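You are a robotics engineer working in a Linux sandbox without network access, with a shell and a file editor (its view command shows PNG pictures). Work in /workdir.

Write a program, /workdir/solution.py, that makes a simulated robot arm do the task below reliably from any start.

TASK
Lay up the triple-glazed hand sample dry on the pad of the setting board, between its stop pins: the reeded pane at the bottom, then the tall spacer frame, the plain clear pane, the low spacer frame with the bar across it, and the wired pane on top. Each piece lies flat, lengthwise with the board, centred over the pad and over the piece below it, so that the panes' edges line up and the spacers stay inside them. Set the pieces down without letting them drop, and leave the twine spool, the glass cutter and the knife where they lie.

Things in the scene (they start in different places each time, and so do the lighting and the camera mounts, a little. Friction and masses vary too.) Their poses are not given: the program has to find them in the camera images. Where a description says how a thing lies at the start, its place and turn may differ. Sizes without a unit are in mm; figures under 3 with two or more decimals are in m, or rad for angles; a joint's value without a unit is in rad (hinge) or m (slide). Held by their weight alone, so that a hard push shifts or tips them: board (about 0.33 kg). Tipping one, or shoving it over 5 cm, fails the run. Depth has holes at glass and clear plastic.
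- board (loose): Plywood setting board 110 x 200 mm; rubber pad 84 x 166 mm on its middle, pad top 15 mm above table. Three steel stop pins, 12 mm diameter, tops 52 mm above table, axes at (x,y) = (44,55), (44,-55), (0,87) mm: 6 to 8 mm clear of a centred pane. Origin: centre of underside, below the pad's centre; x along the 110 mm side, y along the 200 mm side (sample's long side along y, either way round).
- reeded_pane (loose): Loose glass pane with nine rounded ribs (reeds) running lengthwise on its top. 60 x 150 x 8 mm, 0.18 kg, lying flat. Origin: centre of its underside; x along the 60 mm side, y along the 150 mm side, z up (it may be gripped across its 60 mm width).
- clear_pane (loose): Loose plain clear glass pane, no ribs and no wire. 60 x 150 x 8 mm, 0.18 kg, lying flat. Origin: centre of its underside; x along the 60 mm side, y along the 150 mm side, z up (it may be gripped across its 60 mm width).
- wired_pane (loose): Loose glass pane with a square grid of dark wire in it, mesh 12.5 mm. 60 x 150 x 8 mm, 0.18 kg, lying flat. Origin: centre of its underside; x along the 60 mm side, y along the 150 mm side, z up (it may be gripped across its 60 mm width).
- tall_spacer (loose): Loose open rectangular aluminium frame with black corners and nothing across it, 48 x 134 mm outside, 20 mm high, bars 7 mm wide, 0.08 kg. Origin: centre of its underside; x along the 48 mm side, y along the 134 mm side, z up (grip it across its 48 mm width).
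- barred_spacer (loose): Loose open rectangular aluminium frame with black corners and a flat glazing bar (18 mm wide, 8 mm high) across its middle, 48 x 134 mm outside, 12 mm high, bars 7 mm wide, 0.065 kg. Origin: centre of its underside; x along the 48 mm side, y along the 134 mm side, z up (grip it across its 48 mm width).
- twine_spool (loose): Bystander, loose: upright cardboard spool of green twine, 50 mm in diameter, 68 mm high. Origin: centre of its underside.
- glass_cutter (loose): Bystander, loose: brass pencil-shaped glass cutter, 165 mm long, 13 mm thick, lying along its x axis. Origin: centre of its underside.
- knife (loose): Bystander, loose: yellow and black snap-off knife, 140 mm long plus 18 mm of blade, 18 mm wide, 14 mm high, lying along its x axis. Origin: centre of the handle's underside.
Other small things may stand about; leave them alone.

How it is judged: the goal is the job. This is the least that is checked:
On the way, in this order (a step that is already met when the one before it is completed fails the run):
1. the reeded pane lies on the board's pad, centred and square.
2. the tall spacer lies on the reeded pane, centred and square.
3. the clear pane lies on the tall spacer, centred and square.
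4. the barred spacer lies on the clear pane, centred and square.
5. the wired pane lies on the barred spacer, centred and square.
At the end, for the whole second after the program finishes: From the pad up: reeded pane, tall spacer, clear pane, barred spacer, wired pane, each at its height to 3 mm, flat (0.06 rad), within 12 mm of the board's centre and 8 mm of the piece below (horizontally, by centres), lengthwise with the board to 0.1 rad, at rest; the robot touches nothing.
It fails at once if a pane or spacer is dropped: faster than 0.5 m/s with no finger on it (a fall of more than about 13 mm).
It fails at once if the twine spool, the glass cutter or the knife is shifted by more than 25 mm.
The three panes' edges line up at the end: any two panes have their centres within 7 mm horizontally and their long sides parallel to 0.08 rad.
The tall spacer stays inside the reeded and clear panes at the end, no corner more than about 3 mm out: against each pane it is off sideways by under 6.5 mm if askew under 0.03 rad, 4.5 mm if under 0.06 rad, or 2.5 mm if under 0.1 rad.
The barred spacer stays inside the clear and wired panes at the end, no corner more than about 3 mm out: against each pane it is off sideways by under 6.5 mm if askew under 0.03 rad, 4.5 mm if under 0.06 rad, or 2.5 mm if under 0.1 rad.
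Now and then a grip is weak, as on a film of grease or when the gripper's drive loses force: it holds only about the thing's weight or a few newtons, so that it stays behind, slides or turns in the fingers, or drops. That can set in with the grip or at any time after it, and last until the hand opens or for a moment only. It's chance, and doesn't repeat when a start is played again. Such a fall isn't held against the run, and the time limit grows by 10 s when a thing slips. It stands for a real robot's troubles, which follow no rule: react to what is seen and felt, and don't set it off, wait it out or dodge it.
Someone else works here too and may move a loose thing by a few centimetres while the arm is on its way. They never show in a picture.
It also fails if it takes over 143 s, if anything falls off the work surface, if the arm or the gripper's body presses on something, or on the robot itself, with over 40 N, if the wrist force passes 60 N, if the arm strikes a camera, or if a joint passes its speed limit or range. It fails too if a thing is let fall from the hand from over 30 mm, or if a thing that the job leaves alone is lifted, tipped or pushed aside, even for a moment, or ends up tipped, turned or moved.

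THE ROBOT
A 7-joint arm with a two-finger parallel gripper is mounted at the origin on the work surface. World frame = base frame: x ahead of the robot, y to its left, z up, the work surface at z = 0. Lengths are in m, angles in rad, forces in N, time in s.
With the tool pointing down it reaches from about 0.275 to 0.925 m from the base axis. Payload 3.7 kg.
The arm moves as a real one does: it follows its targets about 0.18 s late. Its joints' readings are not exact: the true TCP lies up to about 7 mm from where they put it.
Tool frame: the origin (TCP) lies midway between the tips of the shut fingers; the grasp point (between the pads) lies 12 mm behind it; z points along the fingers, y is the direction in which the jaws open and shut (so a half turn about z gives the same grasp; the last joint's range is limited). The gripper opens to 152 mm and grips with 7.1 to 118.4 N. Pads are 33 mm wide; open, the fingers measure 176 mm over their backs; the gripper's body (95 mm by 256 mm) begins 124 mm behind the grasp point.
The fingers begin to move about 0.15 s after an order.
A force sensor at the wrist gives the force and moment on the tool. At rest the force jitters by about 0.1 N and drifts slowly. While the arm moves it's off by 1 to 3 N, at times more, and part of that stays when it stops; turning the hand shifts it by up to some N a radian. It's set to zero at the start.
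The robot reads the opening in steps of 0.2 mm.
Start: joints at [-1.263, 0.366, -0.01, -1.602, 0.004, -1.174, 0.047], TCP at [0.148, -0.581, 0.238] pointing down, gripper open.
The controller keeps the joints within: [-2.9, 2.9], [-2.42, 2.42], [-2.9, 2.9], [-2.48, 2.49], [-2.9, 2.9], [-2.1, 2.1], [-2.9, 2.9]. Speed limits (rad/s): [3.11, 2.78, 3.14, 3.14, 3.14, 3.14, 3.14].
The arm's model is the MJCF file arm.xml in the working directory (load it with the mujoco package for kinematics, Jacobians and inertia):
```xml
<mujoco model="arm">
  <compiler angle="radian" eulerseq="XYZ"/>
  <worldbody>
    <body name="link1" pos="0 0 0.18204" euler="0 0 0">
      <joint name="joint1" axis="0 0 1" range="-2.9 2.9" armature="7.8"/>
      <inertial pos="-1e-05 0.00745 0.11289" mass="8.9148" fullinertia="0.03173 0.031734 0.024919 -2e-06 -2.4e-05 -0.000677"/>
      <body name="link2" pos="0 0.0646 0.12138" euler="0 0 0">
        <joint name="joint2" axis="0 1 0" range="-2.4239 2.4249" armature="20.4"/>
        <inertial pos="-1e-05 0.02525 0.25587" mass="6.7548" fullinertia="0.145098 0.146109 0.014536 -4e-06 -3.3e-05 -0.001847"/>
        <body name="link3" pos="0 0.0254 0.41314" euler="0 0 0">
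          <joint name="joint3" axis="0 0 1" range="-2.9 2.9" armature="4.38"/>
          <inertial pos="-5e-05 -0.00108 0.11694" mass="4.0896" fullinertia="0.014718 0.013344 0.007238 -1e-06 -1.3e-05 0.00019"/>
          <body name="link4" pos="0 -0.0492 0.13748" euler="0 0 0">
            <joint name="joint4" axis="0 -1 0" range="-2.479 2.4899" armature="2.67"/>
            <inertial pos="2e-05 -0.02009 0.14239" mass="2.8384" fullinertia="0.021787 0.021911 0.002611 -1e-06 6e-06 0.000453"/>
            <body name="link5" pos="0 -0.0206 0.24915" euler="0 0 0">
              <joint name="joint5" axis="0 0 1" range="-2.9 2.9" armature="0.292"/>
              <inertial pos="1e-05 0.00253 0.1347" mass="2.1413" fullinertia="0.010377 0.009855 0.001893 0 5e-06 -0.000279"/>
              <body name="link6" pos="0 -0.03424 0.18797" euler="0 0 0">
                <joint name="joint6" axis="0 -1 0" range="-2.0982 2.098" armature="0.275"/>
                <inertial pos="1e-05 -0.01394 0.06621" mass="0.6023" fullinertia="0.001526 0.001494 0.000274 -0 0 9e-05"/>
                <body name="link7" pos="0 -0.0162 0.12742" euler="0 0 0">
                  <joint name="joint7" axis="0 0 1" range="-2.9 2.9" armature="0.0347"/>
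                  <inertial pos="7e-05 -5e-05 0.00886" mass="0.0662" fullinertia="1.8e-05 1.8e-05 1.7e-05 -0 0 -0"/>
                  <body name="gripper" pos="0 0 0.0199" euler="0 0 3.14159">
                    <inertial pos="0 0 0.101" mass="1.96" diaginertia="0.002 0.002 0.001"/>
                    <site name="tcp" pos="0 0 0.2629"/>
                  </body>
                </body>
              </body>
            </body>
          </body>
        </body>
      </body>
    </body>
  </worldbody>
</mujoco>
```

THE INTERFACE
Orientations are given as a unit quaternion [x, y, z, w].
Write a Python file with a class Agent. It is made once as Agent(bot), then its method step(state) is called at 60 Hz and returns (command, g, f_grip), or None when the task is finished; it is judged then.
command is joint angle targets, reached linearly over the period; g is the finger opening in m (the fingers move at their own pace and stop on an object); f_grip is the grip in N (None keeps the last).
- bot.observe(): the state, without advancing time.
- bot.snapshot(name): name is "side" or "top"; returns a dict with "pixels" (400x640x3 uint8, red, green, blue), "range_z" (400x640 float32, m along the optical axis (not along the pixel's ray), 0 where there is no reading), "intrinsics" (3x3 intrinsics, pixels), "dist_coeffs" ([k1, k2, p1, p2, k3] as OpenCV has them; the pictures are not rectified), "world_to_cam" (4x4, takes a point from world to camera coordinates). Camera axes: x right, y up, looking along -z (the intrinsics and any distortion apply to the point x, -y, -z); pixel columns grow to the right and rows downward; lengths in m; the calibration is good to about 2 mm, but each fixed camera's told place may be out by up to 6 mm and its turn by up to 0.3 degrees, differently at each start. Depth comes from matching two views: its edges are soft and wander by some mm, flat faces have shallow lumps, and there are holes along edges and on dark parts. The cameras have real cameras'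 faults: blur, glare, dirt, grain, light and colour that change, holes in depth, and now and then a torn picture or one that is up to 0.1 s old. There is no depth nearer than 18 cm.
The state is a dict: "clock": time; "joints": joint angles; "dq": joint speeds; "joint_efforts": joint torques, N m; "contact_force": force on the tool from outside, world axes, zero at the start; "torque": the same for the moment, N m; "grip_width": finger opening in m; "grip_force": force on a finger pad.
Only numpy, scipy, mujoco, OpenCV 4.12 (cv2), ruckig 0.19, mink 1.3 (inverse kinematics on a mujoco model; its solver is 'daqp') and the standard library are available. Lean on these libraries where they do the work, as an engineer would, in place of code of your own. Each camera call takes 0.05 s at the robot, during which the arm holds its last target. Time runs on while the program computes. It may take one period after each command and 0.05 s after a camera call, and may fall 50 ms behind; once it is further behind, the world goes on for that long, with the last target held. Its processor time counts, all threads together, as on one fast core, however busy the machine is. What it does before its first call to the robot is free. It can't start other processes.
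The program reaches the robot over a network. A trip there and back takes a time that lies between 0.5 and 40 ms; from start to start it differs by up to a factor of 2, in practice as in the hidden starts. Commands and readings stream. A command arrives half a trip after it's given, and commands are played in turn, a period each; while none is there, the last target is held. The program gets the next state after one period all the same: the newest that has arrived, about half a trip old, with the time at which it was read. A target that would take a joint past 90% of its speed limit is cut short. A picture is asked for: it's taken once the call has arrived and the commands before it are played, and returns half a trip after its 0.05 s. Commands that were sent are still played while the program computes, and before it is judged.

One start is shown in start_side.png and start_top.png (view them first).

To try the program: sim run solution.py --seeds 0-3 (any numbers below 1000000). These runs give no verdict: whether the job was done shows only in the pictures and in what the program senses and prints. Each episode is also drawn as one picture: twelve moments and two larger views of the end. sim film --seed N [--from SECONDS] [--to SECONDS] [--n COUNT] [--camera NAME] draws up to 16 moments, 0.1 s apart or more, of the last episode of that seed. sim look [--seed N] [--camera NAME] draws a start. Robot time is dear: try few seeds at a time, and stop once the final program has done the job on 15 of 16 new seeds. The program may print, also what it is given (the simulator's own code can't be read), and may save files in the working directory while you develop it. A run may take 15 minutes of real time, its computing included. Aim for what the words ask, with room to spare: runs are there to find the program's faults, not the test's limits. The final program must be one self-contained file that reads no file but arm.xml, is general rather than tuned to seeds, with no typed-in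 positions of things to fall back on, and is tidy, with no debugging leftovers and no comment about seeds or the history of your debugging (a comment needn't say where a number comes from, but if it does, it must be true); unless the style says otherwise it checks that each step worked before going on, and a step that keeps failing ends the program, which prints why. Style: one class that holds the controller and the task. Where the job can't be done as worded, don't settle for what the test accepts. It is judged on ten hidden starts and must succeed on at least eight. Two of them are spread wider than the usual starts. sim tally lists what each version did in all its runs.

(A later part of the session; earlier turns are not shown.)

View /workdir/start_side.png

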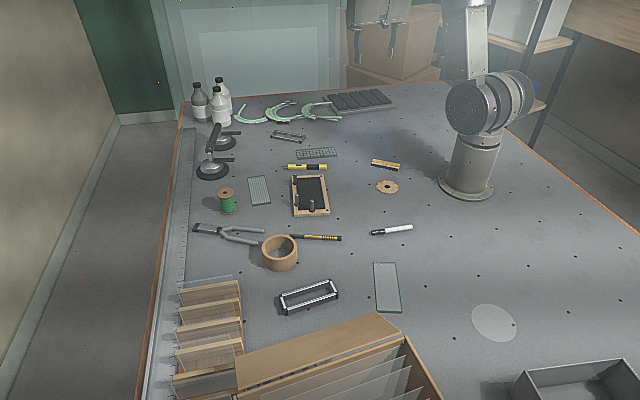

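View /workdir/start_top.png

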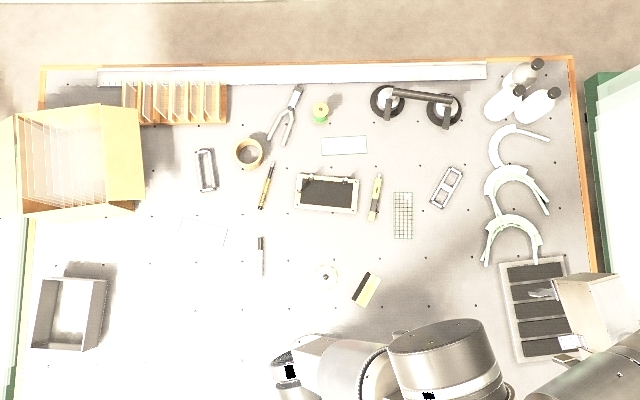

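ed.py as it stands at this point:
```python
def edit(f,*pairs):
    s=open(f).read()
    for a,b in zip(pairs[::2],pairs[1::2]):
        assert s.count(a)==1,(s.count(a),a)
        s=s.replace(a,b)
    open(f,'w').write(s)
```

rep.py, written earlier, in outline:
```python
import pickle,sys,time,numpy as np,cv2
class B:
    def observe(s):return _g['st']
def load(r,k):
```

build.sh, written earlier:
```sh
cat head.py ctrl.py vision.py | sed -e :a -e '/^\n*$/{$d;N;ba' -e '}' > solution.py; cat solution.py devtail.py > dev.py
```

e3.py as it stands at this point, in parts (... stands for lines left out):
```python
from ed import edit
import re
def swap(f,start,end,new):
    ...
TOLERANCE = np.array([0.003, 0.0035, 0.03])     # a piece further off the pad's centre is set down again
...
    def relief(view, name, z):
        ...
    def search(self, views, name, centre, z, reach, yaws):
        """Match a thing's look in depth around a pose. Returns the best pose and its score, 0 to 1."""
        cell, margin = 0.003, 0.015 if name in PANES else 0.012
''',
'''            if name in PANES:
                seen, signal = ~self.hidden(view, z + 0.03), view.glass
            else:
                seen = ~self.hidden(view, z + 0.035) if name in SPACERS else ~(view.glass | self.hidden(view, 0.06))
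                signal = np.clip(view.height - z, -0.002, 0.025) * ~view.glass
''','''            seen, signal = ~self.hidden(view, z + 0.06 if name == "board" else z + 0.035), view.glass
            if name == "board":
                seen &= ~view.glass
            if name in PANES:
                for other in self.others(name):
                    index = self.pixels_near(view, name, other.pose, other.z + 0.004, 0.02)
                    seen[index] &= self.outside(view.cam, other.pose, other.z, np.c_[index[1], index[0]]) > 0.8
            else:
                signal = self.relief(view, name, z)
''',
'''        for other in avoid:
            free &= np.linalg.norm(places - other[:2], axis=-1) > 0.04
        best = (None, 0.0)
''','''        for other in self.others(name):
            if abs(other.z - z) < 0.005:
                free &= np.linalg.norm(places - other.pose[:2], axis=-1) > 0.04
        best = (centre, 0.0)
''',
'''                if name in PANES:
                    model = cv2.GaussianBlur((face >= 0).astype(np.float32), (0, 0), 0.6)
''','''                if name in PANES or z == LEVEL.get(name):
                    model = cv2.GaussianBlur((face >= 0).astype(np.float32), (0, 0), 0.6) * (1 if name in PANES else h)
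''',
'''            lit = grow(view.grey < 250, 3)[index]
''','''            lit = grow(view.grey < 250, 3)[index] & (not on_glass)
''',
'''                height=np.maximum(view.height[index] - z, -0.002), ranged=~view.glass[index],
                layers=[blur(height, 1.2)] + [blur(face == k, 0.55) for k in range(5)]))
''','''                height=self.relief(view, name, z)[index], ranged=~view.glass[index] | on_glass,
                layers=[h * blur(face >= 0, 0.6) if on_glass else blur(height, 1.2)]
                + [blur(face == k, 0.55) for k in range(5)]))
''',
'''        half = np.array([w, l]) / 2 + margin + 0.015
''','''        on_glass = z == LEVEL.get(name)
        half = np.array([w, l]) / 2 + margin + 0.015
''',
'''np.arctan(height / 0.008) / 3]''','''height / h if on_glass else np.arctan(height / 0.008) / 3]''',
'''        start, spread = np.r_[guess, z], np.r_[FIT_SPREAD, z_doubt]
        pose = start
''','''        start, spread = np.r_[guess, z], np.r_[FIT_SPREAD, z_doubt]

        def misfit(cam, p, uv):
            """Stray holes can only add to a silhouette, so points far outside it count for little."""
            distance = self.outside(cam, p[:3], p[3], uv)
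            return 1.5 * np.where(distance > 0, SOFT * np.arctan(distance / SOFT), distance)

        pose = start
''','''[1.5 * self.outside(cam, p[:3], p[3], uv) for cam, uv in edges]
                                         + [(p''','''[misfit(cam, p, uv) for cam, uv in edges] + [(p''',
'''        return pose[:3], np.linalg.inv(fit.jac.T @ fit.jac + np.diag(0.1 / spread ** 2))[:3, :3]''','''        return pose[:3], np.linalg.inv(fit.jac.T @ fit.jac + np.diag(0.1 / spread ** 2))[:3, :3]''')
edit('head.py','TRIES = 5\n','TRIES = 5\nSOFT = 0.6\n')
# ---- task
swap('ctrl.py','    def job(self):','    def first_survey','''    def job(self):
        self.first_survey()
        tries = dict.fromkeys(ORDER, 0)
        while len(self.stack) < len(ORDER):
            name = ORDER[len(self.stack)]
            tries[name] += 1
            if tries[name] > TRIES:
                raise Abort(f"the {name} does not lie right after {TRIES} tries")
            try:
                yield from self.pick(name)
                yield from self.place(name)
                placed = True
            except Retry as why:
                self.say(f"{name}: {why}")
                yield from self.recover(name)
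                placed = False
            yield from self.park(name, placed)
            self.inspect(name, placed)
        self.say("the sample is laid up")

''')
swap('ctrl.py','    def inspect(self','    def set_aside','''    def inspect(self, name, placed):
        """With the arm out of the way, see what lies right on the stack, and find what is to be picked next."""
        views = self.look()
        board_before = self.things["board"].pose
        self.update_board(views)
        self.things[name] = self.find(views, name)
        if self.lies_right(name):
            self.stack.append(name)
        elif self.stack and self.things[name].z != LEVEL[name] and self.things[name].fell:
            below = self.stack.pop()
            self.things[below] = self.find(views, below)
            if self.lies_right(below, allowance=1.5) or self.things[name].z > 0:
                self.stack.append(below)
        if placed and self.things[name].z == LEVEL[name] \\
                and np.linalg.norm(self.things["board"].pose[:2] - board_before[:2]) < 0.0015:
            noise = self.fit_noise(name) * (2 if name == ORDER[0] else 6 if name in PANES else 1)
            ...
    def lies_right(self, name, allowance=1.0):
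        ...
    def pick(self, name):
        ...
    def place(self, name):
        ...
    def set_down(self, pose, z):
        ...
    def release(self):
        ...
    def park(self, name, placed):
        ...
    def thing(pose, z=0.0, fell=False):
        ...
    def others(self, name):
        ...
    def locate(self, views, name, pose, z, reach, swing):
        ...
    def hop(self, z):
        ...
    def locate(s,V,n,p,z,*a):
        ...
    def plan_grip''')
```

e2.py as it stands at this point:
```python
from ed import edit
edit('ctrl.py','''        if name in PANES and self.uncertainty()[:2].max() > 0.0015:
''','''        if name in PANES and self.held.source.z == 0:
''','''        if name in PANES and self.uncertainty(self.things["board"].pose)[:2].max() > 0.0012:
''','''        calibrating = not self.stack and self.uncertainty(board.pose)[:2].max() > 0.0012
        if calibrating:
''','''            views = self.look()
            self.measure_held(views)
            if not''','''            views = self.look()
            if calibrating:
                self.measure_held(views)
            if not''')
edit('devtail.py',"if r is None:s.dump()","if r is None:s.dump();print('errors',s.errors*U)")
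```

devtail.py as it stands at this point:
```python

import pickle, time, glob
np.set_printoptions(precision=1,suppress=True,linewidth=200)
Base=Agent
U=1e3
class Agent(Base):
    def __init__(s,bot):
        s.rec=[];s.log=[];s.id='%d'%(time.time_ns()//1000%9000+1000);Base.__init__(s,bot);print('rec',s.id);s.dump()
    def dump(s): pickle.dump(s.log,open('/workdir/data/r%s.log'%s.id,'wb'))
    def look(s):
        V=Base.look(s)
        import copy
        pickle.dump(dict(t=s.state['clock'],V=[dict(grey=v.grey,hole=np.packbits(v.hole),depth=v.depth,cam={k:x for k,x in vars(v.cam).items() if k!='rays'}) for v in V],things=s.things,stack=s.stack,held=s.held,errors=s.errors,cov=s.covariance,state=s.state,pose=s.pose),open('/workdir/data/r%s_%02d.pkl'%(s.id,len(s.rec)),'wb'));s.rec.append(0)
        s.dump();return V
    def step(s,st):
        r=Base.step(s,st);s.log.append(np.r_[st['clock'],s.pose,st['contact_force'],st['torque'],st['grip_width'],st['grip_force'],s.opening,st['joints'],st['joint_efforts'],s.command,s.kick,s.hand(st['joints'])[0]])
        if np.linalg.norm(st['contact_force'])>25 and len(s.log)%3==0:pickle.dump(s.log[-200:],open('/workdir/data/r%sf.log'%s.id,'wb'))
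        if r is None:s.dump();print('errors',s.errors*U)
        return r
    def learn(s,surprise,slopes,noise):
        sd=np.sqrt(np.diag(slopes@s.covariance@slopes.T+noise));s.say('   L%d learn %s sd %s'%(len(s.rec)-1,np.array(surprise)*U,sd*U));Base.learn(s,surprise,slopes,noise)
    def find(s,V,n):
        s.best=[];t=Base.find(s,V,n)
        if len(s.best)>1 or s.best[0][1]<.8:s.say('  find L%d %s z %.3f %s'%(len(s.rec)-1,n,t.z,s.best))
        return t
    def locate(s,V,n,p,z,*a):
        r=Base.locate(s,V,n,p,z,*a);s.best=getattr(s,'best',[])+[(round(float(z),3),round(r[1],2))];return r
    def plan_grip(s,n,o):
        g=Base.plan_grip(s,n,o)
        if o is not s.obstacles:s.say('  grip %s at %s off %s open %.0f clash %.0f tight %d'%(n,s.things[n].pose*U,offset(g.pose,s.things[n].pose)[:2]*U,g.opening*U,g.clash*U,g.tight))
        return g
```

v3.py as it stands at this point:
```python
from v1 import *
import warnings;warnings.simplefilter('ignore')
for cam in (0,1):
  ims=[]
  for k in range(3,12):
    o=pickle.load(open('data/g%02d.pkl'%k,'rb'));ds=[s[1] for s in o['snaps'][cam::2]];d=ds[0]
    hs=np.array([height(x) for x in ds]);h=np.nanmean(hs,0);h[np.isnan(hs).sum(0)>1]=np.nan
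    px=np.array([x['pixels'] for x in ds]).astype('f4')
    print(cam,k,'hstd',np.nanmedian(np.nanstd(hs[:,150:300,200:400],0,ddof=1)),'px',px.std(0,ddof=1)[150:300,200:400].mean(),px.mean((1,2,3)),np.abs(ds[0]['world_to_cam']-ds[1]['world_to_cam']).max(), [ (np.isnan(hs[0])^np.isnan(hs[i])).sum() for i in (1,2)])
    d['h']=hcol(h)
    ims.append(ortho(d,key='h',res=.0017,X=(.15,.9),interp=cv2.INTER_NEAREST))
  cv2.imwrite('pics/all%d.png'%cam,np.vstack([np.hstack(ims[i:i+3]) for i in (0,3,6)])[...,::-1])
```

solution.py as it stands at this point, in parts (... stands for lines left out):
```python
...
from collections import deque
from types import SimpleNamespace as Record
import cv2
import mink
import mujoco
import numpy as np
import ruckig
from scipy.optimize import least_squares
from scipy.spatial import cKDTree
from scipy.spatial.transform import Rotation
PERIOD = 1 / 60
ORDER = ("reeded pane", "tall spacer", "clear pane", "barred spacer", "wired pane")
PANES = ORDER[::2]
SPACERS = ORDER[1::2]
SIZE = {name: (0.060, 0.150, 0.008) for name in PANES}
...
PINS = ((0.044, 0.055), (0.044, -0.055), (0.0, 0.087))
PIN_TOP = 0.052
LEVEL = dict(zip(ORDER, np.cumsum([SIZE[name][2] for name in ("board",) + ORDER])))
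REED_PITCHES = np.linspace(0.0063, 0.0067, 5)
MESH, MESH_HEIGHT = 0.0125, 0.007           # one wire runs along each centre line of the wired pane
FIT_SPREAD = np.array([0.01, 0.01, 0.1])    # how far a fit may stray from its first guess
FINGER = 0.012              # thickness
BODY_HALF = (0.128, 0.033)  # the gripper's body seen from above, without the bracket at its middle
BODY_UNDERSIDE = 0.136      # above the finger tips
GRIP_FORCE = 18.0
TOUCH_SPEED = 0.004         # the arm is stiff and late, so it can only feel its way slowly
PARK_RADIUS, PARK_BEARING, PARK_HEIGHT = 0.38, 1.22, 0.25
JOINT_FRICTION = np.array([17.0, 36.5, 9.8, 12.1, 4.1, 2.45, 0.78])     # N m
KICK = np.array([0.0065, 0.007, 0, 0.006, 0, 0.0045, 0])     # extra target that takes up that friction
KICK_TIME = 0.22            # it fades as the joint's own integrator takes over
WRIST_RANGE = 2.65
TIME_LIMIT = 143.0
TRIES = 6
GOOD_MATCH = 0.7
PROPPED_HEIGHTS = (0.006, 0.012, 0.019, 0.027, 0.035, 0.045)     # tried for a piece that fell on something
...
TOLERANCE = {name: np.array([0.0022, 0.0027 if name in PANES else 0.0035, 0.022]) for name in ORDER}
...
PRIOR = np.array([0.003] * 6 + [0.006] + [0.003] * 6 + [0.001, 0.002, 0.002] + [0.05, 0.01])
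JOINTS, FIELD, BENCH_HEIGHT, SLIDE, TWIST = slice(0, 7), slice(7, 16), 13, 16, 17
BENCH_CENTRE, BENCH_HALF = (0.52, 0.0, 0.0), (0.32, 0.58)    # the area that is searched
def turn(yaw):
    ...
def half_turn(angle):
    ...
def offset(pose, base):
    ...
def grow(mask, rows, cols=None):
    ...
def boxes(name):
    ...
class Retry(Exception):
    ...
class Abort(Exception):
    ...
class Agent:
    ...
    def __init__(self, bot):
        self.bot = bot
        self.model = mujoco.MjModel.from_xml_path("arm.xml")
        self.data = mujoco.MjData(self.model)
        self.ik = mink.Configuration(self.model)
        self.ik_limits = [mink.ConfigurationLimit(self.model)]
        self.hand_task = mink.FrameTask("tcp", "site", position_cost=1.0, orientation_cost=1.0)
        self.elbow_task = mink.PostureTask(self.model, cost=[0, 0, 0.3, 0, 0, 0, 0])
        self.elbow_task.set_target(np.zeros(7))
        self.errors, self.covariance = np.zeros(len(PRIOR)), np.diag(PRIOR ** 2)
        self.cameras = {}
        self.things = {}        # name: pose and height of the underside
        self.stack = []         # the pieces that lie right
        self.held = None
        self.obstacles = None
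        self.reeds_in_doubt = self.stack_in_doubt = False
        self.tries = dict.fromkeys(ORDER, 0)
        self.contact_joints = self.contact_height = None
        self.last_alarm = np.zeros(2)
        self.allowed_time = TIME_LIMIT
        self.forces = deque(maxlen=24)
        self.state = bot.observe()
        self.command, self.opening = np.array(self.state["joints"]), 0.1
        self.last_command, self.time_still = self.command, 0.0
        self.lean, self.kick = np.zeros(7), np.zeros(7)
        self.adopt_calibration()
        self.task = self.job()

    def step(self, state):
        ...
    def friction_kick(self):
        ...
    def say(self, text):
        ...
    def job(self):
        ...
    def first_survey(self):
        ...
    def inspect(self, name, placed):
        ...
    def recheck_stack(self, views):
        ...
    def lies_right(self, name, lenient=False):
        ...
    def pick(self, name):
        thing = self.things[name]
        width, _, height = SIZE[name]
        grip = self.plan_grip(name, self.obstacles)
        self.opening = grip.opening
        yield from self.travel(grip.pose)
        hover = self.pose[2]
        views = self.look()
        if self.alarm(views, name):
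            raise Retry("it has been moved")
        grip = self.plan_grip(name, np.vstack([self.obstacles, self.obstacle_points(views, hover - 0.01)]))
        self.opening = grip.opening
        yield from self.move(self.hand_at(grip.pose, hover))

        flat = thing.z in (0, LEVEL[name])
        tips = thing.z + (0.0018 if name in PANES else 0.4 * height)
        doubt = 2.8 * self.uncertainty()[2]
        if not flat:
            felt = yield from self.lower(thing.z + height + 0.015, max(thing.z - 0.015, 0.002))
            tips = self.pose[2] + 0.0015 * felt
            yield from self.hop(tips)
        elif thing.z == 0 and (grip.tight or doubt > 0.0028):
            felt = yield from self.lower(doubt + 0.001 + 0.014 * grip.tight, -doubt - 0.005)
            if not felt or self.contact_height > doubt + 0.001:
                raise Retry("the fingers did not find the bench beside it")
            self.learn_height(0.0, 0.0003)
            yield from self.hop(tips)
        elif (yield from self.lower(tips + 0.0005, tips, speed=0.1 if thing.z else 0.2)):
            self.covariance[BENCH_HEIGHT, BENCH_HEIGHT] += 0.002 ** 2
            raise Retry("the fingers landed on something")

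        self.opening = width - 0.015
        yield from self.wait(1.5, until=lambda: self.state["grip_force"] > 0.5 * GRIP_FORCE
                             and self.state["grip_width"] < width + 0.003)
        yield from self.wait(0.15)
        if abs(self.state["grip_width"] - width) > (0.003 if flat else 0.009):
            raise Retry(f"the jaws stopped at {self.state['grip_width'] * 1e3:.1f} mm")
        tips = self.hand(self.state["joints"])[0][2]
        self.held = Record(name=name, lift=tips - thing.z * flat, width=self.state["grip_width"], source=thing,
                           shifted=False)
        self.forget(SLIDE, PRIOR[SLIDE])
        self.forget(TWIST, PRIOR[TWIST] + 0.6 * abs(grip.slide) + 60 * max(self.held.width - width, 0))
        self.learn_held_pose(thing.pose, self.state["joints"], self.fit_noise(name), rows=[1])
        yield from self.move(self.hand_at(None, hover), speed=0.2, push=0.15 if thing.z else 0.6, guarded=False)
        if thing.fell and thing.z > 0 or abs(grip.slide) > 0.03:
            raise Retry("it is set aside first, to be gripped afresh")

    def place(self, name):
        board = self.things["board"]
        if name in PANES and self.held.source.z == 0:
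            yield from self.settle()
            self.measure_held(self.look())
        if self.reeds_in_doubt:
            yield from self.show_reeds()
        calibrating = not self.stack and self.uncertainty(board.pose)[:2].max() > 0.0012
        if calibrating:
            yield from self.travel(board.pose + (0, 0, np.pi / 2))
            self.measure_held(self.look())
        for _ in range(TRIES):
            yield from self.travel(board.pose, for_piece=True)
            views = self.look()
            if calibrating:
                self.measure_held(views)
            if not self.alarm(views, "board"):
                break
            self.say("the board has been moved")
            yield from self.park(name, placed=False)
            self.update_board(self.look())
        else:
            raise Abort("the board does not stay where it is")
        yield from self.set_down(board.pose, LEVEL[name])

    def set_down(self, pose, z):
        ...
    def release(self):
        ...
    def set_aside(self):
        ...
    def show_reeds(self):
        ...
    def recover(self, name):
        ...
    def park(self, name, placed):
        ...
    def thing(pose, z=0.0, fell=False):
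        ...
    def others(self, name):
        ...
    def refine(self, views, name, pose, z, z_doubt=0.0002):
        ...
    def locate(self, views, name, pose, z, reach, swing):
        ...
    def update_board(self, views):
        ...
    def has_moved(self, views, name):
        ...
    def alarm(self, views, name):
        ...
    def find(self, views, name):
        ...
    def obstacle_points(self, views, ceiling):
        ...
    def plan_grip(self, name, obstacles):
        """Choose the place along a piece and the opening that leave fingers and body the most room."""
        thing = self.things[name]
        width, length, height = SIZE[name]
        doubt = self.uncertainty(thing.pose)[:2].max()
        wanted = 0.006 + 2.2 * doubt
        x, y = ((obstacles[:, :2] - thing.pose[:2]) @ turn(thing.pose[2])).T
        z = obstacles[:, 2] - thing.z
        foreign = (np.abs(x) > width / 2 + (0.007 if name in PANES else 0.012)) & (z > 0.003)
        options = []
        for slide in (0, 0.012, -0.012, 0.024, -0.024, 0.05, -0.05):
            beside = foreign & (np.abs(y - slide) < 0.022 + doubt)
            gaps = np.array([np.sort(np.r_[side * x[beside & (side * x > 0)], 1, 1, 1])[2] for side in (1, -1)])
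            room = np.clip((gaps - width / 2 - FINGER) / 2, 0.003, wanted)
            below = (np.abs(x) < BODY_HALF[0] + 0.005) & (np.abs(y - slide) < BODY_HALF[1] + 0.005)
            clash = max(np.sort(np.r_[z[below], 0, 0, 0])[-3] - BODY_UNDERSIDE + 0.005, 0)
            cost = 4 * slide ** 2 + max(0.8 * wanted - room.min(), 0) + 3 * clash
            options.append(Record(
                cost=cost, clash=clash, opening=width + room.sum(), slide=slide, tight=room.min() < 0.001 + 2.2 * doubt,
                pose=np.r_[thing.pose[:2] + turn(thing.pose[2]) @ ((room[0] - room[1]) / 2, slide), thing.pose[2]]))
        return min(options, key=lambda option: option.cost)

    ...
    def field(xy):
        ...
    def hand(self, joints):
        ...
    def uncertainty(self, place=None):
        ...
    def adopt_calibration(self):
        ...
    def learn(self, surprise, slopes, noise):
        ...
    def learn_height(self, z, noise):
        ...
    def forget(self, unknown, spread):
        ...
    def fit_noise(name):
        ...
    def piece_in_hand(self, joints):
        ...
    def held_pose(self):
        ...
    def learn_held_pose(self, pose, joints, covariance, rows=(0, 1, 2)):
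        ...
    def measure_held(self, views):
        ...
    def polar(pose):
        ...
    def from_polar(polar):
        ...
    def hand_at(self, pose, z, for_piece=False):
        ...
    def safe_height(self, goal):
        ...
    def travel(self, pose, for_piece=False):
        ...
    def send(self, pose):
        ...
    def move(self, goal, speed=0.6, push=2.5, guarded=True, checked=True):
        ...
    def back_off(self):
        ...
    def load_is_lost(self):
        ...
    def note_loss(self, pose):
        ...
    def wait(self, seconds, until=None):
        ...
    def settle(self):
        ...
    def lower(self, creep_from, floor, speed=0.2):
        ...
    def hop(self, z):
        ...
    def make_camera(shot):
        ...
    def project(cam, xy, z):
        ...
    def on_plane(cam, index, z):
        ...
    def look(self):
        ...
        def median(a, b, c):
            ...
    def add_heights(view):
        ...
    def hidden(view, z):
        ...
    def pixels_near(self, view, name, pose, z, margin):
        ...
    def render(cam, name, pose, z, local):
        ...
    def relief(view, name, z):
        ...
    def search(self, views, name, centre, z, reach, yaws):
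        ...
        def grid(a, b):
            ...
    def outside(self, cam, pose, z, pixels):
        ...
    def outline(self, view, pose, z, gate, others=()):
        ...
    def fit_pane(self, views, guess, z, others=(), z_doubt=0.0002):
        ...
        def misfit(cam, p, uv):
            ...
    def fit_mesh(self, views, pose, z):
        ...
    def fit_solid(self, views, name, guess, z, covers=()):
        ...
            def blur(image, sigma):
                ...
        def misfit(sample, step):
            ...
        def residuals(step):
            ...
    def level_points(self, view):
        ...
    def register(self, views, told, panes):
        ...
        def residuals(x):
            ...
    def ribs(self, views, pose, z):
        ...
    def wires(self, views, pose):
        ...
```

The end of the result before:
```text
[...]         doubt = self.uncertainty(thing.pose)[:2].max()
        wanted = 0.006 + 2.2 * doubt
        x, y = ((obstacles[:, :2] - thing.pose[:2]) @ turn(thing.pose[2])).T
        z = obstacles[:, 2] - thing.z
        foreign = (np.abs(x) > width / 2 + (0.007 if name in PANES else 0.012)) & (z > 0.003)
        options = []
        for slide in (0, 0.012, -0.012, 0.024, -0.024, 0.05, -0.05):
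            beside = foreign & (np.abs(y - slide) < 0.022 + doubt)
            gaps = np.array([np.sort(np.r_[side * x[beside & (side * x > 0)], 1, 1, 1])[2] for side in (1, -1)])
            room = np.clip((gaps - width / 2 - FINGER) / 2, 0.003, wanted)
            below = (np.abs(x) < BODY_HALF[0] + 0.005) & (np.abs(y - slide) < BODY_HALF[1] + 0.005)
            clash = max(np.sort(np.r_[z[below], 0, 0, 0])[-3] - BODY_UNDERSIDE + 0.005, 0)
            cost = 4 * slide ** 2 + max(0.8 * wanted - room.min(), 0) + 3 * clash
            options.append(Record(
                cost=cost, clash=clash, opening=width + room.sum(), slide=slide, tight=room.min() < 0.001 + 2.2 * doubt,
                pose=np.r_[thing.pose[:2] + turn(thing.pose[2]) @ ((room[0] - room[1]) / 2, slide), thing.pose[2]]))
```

```bash
cd /workdir; cat > e7.py <<'E'
from ed import edit
edit('ctrl.py','''                raise Retry("the fingers did not find the bench beside it")''','''                raise self.miss("the fingers did not find the bench beside it", 0.0)''',
'''            self.covariance[BENCH_HEIGHT, BENCH_HEIGHT] += 0.002 ** 2
            raise Retry("the fingers landed on something")''','''            raise self.miss("the fingers landed on something", 0.002)''',
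'''            raise Retry(f"the jaws stopped at {self.state['grip_width'] * 1e3:.1f} mm")
''','''            raise self.miss(f"the jaws stopped at {self.state['grip_width'] * 1e3:.1f} mm", 0.004 * (thing.z == 0))
        self.misses = 0
''',
'''    def place(self''','''    def miss(self, why, height_doubt):
        """A grip that failed. The next is aimed a little to one side, and feels for the bench if in doubt."""
        self.misses += 1
        self.covariance[BENCH_HEIGHT, BENCH_HEIGHT] += height_doubt ** 2
        return Retry(why)

    def place(self''',
'''        self.tries = dict.fromkeys(ORDER, 0)
''','''        self.tries, self.misses = dict.fromkeys(ORDER, 0), 0
''',
'''            options.append(Record(
                cost=cost, clash=clash, opening=width + room.sum(), slide=slide, tight=room.min() < 0.001 + 2.2 * doubt,
                pose=np.r_[thing.pose[:2] + turn(thing.pose[2]) @ ((room[0] - room[1]) / 2, slide), thing.pose[2]]))''','''            aside = (room[0] - room[1]) / 2 + 0.004 * (0, 0, 1, -1)[self.misses % 4]
            options.append(Record(
                cost=cost, opening=width + room.sum(), slide=slide,
                tight=room.min() < 0.001 + 2.2 * doubt or self.misses > 0,
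                pose=np.r_[thing.pose[:2] + turn(thing.pose[2]) @ (aside, slide), thing.pose[2]]))''',
'''        width, length, height = SIZE[name]
        doubt = self.uncertainty(thing''','''        width = SIZE[name][0]
        doubt = self.uncertainty(thing''',
'''The next is aimed a little to one side, and feels for the bench if in doubt.''','''The next ones feel their way down, and try a little to either side.''',
'''        if placed and self.things[name].z == LEVEL[name] \\
                and np.linalg.norm(self.things["board"].pose[:2] - board_before[:2]) < 0.0015:
''','''        board_stayed = np.linalg.norm(self.things["board"].pose[:2] - board_before[:2]) < 0.0015
        if placed and board_stayed and self.things[name].z == LEVEL[name]:
''')
edit('devtail.py',"clash %.0f tight","tight","g.clash*U,","")
E
python e7.py; sh build.sh; cat > ev3.py <<'E'
from rep import *
import glob
class Bot:
    def __init__(s,sn): s.sn={n:[d for m,d in sn if m==n] for n in('top','side')};s.i=0
    def observe(s):return B().observe()
    def snapshot(s,n): s.i+=1;return s.sn[n][s.i%3]
def show(tag,a,V):
    C=np.array(BENCH_CENTRE);T=a.things;s=tag
    for n in SPACERS+('board',PANES[0]):
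        a.things={};own=a.locate(V[:1],n,T[n].pose,0,.02,.15)[1]
        o=a.locate(V[:1],n,T[SPACERS[n==SPACERS[0]]].pose,0,.02,.15)[1] if n in SPACERS else 0
        a.things=dict(T)
        if n!='board':
            a.things['x']=T[n];globals()['SPACERS_']=0
            oth=a.others;a.others=lambda m:oth(m)+[T[n]];ru=a.locate(V[:1],n,C,0,BENCH_HALF,1.5)[1];del a.others
        else: ru=0
        s+=' | %s %.2f swap %.2f else %.2f'%(n[:4],own,o,ru)
    a.things=T;print(s,'| ribs',[round(a.ribs(V,T[n].pose,0)) for n in PANES[:2]],'wires',[round(a.wires(V,T[n].pose),2) for n in PANES],flush=True)
for k in range(12):
    a=Agent(Bot(pickle.load(open('data/g%02d.pkl'%k,'rb'))['snaps']));a.first_survey();show('g%d'%k,a,a.look())
for f in sorted(glob.glob('data/r????_00.pkl'))[:]:
    r=f[6:10];a,V=load(r,1);_,V0=load(r,0)
    for v,w in zip(V0,V):v.cam=w.cam;a.add_heights(v)
    show(r,a,V0)
E
OMP_NUM_THREADS=1 python ev3.py
```

```bash
cd /workdir; cat > stage.py <<'E'

Dev=Agent
class Agent(Dev):
    done=set()
    def first_survey(s):
        Dev.first_survey(s)
        if 'swap' in CASES:
            s.things[PANES[0]],s.things[PANES[1]]=s.things[PANES[1]],s.things[PANES[0]];s.reeds_in_doubt=True
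    def place(s,name):
        if name=='tall spacer' and 'board' in CASES and 'b' not in s.done:
            s.done.add('b')
            for n in ('board','reeded pane'):s.things[n].pose=s.things[n].pose+(.015,-.02,.1)
        if name in CASES and name not in s.done:
            s.done.add(name);ref,e,top=CASES[name];b=s.things[ref].pose
            pose=np.r_[b[:2]+turn(b[2])@e[:2],b[2]+e[2]]
            yield from s.travel(pose,True)
            yield from s.lower(top+s.held.lift+.003,0.001,.1)
            h=s.held;yield from s.release();s.opening+=.01
            yield from s.wait(.5);yield from s.move(s.hand_at(None,.1),speed=.2,push=.5,guarded=False)
            s.held=h;s.note_loss(pose+(.02,.02,0))
        yield from Dev.place(s,name)
E
mk(){ (cat dev.py; echo "CASES=$2"; cat stage.py) > $1; }
mk sA.py "{'reeded pane':('board',(-.066,0,.35),.015),'tall spacer':('board',(-.006,-.008,.12),.023)}"
mk sB.py "{'clear pane':('board',(-.005,-.01,.45),.052),'barred spacer':('wired pane',(.01,.02,.6),.008)}"
mk sC.py "{'swap':1,'board':1,'wired pane':('board',(-.12,0,.3),.0)}"
for x in A:14 B:15 C:14; do sim run s${x%:*}.py --seeds ${x#*:} | grep -v "learn\|errors\|printed" | cut -c1-230; done
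```

```text
g0 | tall 0.92 swap 0.71 else 0.76 | barr 0.88 swap 0.75 else 0.68 | boar 0.95 swap 0.00 else 0.00 | reed 0.97 swap 0.00 else 0.85 | ribs [265, 7] wires [np.float64(0.0), np.float64(0.0), np.float64(0.24)]
g1 | tall 0.90 swap 0.76 else 0.76 | barr 0.89 swap 0.77 else 0.72 | boar 0.96 swap 0.00 else 0.00 | reed 0.97 swap 0.00 else 0.86 | ribs [394, 1] wires [np.float64(0.0), np.float64(0.0), np.float64(0.28)]
g2 | tall 0.93 swap 0.73 else 0.75 | barr 0.85 swap 0.78 else 0.70 | boar 0.96 swap 0.00 else 0.00 | reed 0.97 swap 0.00 else 0.84 | ribs [504, 9] wires [np.float64(0.0), np.float64(0.0), np.float64(0.24)]
g3 | tall 0.92 swap 0.74 else 0.76 | barr 0.89 swap 0.78 else 0.72 | boar 0.96 swap 0.00 else 0.00 | reed 0.97 swap 0.00 else 0.86 | ribs [313, 4] wires [np.float64(0.0), np.float64(0.0), np.float64(0.24)]
g4 | tall 0.91 swap 0.71 else 0.74 | barr 0.88 swap 0.74 else 0.69 | boar 0.96 swap 0.00 else 0.00 | reed 0.97 swap 0.00 else 0.85 | ribs [228, 12] wires [np.float64(0.0), np.float64(0.0), np.float64(0.26)]
g5 | tall 0.91 swap 0.81 else 0.82 | barr 0.86 swap 0.80 else 0.74 | boar 0.96 swap 0.00 else 0.00 | reed 0.97 swap 0.00 else 0.85 | ribs [244, 3] wires [np.float64(0.0), np.float64(0.0), np.float64(0.27)]
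g6 | tall 0.92 swap 0.75 else 0.79 | barr 0.89 swap 0.78 else 0.76 | boar 0.96 swap 0.00 else 0.00 | reed 0.97 swap 0.00 else 0.84 | ribs [323, 11] wires [np.float64(0.0), np.float64(0.0), np.float64(0.25)]
g7 | tall 0.92 swap 0.77 else 0.72 | barr 0.88 swap 0.78 else 0.71 | boar 0.96 swap 0.00 else 0.00 | reed 0.97 swap 0.00 else 0.85 | ribs [299, 2] wires [np.float64(0.0), np.float64(0.0), np.float64(0.24)]
g8 | tall 0.89 swap 0.70 else 0.69 | barr 0.84 swap 0.72 else 0.74 | boar 0.96 swap 0.00 else 0.00 | reed 0.97 swap 0.00 else 0.85 | ribs [296, 2] wires [np.float64(0.0), np.float64(0.0), np.float64(0.18)]
g9 | tall 0.91 swap 0.73 else 0.78 | barr 0.89 swap 0.78 else 0.71 | boar 0.95 swap 0.00 else 0.00 | reed 0.97 swap 0.00 else 0.85 | ribs [78, 1] wires [np.float64(0.0), np.float64(0.0), np.float64(0.28)]
g10 | tall 0.92 swap 0.77 else 0.64 | barr 0.89 swap 0.78 else 0.80 | boar 0.96 swap 0.00 else 0.00 | reed 0.97 swap 0.00 else 0.85 | ribs [543, 1] wires [np.float64(0.0), np.float64(0.0), np.float64(0.25)]
g11 | tall 0.92 swap 0.73 else 0.65 | barr 0.87 swap 0.78 else 0.67 | boar 0.96 swap 0.00 else 0.00 | reed 0.97 swap 0.00 else 0.86 | ribs [29, 2] wires [np.float64(0.0), np.float64(0.0), np.float64(0.26)]
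1156 | tall 0.92 swap 0.75 else 0.78 | barr 0.88 swap 0.79 else 0.77 | boar 0.96 swap 0.00 else 0.00 | reed 0.97 swap 0.00 else 0.85 | ribs [302, 13] wires [np.float64(0.0), np.float64(0.0), np.float64(0.25)]
1492 | tall 0.91 swap 0.61 else 0.80 | barr 0.81 swap 0.74 else 0.76 | boar 0.96 swap 0.00 else 0.00 | reed 0.97 swap 0.00 else 0.85 | ribs [396, 4] wires [np.float64(0.0), np.float64(0.0), np.float64(0.27)]
2368 | tall 0.91 swap 0.61 else 0.80 | barr 0.81 swap 0.74 else 0.76 | boar 0.96 swap 0.00 else 0.00 | reed 0.97 swap 0.00 else 0.85 | ribs [396, 4] wires [np.float64(0.0), np.float64(0.0), np.float64(0.27)]
2583 | tall 0.91 swap 0.76 else 0.81 | barr 0.88 swap 0.78 else 0.73 | boar 0.96 swap 0.00 else 0.00 | reed 0.97 swap 0.00 else 0.85 | ribs [549, 0] wires [np.float64(0.0), np.float64(0.0), np.float64(0.25)]
2888 | tall 0.91 swap 0.75 else 0.73 | barr 0.89 swap 0.75 else 0.69 | boar 0.96 swap 0.00 else 0.00 | reed 0.97 swap 0.00 else 0.85 | ribs [299, 1] wires [np.float64(0.0), np.float64(0.0), np.float64(0.27)]
3302 | tall 0.92 swap 0.78 else 0.69 | barr 0.88 swap 0.78 else 0.71 | boar 0.96 swap 0.00 else 0.00 | reed 0.97 swap 0.00 else 0.85 | ribs [289, 1] wires [np.float64(0.0), np.float64(0.0), np.float64(0.24)]
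3975 | tall 0.93 swap 0.81 else 0.77 | barr 0.89 swap 0.78 else 0.70 | boar 0.96 swap 0.00 else 0.00 | reed 0.97 swap 0.00 else 0.85 | ribs [462, 13] wires [np.float64(0.0), np.float64(0.0), np.float64(0.27)]
6737 | tall 0.91 swap 0.71 else 0.73 | barr 0.88 swap 0.74 else 0.74 | boar 0.96 swap 0.00 else 0.00 | reed 0.97 swap 0.00 else 0.86 | ribs [225, 10] wires [np.float64(0.0), np.float64(0.0), np.float64(0.26)]
6741 | tall 0.92 swap 0.71 else 0.71 | barr 0.87 swap 0.79 else 0.71 | boar 0.96 swap 0.00 else 0.00 | reed 0.97 swap 0.00 else 0.86 | ribs [308, 1] wires [np.float64(0.0), np.float64(0.0), np.float64(0.26)]
7468 | tall 0.93 swap 0.68 else 0.72 | barr 0.87 swap 0.79 else 0.69 | boar 0.96 swap 0.00 else 0.00 | reed 0.97 swap 0.00 else 0.83 | ribs [408, 5] wires [np.float64(0.0), np.float64(0.0), np.float64(0.27)]
8914 | tall 0.91 swap 0.72 else 0.72 | barr 0.86 swap 0.79 else 0.75 | boar 0.96 swap 0.00 else 0.00 | reed 0.97 swap 0.00 else 0.85 | ribs [32, 4] wires [np.float64(0.0), np.float64(0.0), np.float64(0.26)]
9214 | tall 0.90 swap 0.81 else 0.77 | barr 0.89 swap 0.76 else 0.74 | boar 0.96 swap 0.00 else 0.00 | reed 0.97 swap 0.00 else 0.84 | ribs [276, 3] wires [np.float64(0.0), np.float64(0.0), np.float64(0.26)]
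9226 | tall 0.91 swap 0.73 else 0.72 | barr 0.83 swap 0.75 else 0.70 | boar 0.96 swap 0.00 else 0.00 | reed 0.97 swap 0.00 else 0.85 | ribs [29, 1] wires [np.float64(0.0), np.float64(0.0), np.float64(0.24)]
9578 | tall 0.91 swap 0.76 else 0.74 | barr 0.87 swap 0.81 else 0.75 | boar 0.96 swap 0.00 else 0.00 | reed 0.97 swap 0.00 else 0.84 | ribs [248, 3] wires [np.float64(0.0), np.float64(0.0), np.float64(0.27)]
```

```text
seed 14: ran (58.41 s, 1.54 s of it while the program computed)
  peaks (forces smoothed over 0.04 s; joint_speed as a share of its limit): {'wrist_N': 11.75, 'joint_speed': 0.67}
    rec 3515
       2.8 s    grip reeded pane at [  352.5  -332.2 -1080.4] off [0. 0.] open 90 tight 0
      16.9 s  reeded pane: it slipped out of the fingers
      18.2 s    find L2 reeded pane z 0.000 [(0.0, 0.92), (0.015, 0.56)]
      20.5 s    grip reeded pane at [596.9 284.8 233.9] off [-6.2 -0. ] open 78 tight 1
      23.8 s  reeded pane: the fingers did not find the bench beside it
      25.8 s    find L4 reeded pane z 0.000 [(0.0, 0.92), (0.015, 0.56)]
      28.2 s    grip reeded pane at [596.8 284.6 233. ] off [-6.2 -0. ] open 78 tight 1
      31.5 s  reeded pane: the fingers did not find the bench beside it
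      33.5 s    find L6 reeded pane z 0.000 [(0.0, 0.93), (0.015, 0.57)]
      35.9 s    grip reeded pane at [596.6 284.3 227.6] off [-2.2  0. ] open 78 tight 1
      39.2 s  reeded pane: the fingers did not find the bench beside it
      41.3 s    find L8 reeded pane z 0.000 [(0.0, 0.92), (0.015, 0.57)]
      43.6 s    grip reeded pane at [596.8 284.6 231.8] off [-10.2   0. ] open 78 tight 1
      46.9 s  reeded pane: the fingers did not find the bench beside it
      48.9 s    find L10 reeded pane z 0.000 [(0.0, 0.93), (0.015, 0.53)]
      51.3 s    grip reeded pane at [593.7 283.1 233.3] off [-6.2  0. ] open 78 tight 1
      54.5 s  reeded pane: the fingers did not find the bench beside it
      56.6 s    find L12 reeded pane z 0.000 [(0.0, 0.93), (0.015, 0.53)]
      56.6 s  giving up: the reeded pane does not lie right after 6 tries
seed 14 drawn, picture: /workdir/pics/film_40_14.png
1 run
seed 15: ran (132.0 s, 1.72 s of it while the program computed)
  peaks (forces smoothed over 0.04 s; joint_speed as a share of its limit): {'wrist_N': 12.64, 'joint_speed': 0.69}
    rec 2616
       3.4 s    grip reeded pane at [  567.5   118.9 -1266.4] off [0. 0.] open 90 tight 0
      21.1 s  reeded pane lies -0.3 mm across, -0.7 mm along, +0.001 rad askew
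      23.4 s    grip tall spacer at [482.  -88.2 973.8] off [0. 0.] open 63 tight 0
      33.0 s  tall spacer lies -0.1 mm across, -0.4 mm along, +0.002 rad askew
      36.2 s    grip clear pane at [ 633.1  292.5 -211.8] off [0. 0.] open 77 tight 0
      46.5 s  clear pane: it slipped out of the fingers
      47.4 s    find L10 clear pane z 0.043 [(0.0, 0.62), (0.043, 0.94)]
      47.4 s  clear pane lies -7.2 mm across, -10.1 mm along, +0.430 rad askew
      49.4 s    grip clear pane at [ 328.2 -376.3  333.3] off [0. 0.] open 76 tight 0
      52.6 s  clear pane: it is set aside first, to be gripped afresh
      58.5 s  tall spacer lies +0.4 mm across, -0.1 mm along, +0.006 rad askew
      60.7 s    grip clear pane at [  420.3   -98.9 -2794.9] off [0. 0.] open 75 tight 0
      70.5 s  clear pane lies +0.4 mm across, +1.1 mm along, -0.005 rad askew
      73.6 s    grip barred spacer at [507.3 345.4 411.1] off [0. 0.] open 65 tight 0
      83.8 s  barred spacer: it slipped out of the fingers
      84.9 s    find L18 barred spacer z 0.006 [(0.0, 0.73), (0.051, 0.01), (0.006, 0.88), (0.012, 0.53), (0.019, 0.12), (0.027, 0.0), (0.035, 0.29), (0.045, 0.21)]
      87.4 s    grip barred spacer at [ 550.5 -363.6  221.7] off [0. 0.] open 64 tight 0
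      98.4 s  barred spacer: it is set aside first, to be gripped afresh
     107.1 s  clear pane lies +0.3 mm across, +1.0 mm along, -0.007 rad askew
     109.5 s    grip barred spacer at [  539.8  -100.5 -2917.1] off [0. 0.] open 63 tight 0
     118.5 s  barred spacer lies +0.5 mm across, +0.3 mm along, -0.002 rad askew
     120.6 s    grip wired pane at [ 534.8 -379.2 -368.4] off [0. 0.] open 76 tight 0
     130.2 s  wired pane lies +0.3 mm across, +0.2 mm along, +0.002 rad askew
     130.2 s  the sample is laid up
seed 15 drawn, picture: /workdir/pics/film_41_15.png
1 run
seed 14: ran (113.52 s, 1.51 s of it while the program computed)
  peaks (forces smoothed over 0.04 s; joint_speed as a share of its limit): {'wrist_N': 11.7, 'joint_speed': 0.7}
    rec 1246
       3.7 s    grip reeded pane at [  435.4   286.2 -1269.1] off [0. 0.] open 90 tight 0
      18.9 s  reeded pane: that one was the clear pane, and is back in its place
      22.9 s    grip reeded pane at [  352.4  -332.3 -1081.2] off [0. 0.] open 84 tight 0
      28.4 s  reeded pane: it slipped out of the fingers
      29.5 s    find L6 reeded pane z 0.000 [(0.0, 0.96), (0.015, 0.0)]
      31.5 s    grip reeded pane at [  350.4  -328.8 -1082.1] off [0. 0.] open 84 tight 0
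      43.4 s  reeded pane lies -0.9 mm across, -0.2 mm along, +0.000 rad askew
      45.9 s    grip tall spacer at [  611.1    90.9 -1270.1] off [0. 0.] open 64 tight 0
      50.5 s  the board has been moved
      60.5 s  tall spacer lies +0.1 mm across, +0.7 mm along, -0.001 rad askew
      62.7 s    grip clear pane at [  435.5   286.4 -1269. ] off [0. 0.] open 75 tight 0
      72.4 s  clear pane lies +0.1 mm across, -0.1 mm along, -0.007 rad askew
      75.0 s    grip barred spacer at [ 521.3 -105.4  756.8] off [0. 0.] open 64 tight 0
      85.8 s  barred spacer lies +0.0 mm across, -0.5 mm along, -0.002 rad askew
      87.9 s    grip wired pane at [ 501.9 -432.4  852.7] off [0. 0.] open 77 tight 0
      98.1 s  wired pane: it slipped out of the fingers
      99.3 s    find L24 wired pane z 0.000 [(0.0, 0.96), (0.063, 0.1)]
      99.3 s  barred spacer lies +0.0 mm across, -0.7 mm along, +0.000 rad askew
     101.6 s    grip wired pane at [543.1 289.1 186.7] off [0. 0.] open 74 tight 0
     111.8 s  wired pane lies +0.4 mm across, -0.5 mm along, -0.000 rad askew
     111.8 s  the sample is laid up
seed 14 drawn, picture: /workdir/pics/film_42_14.png
1 run
```

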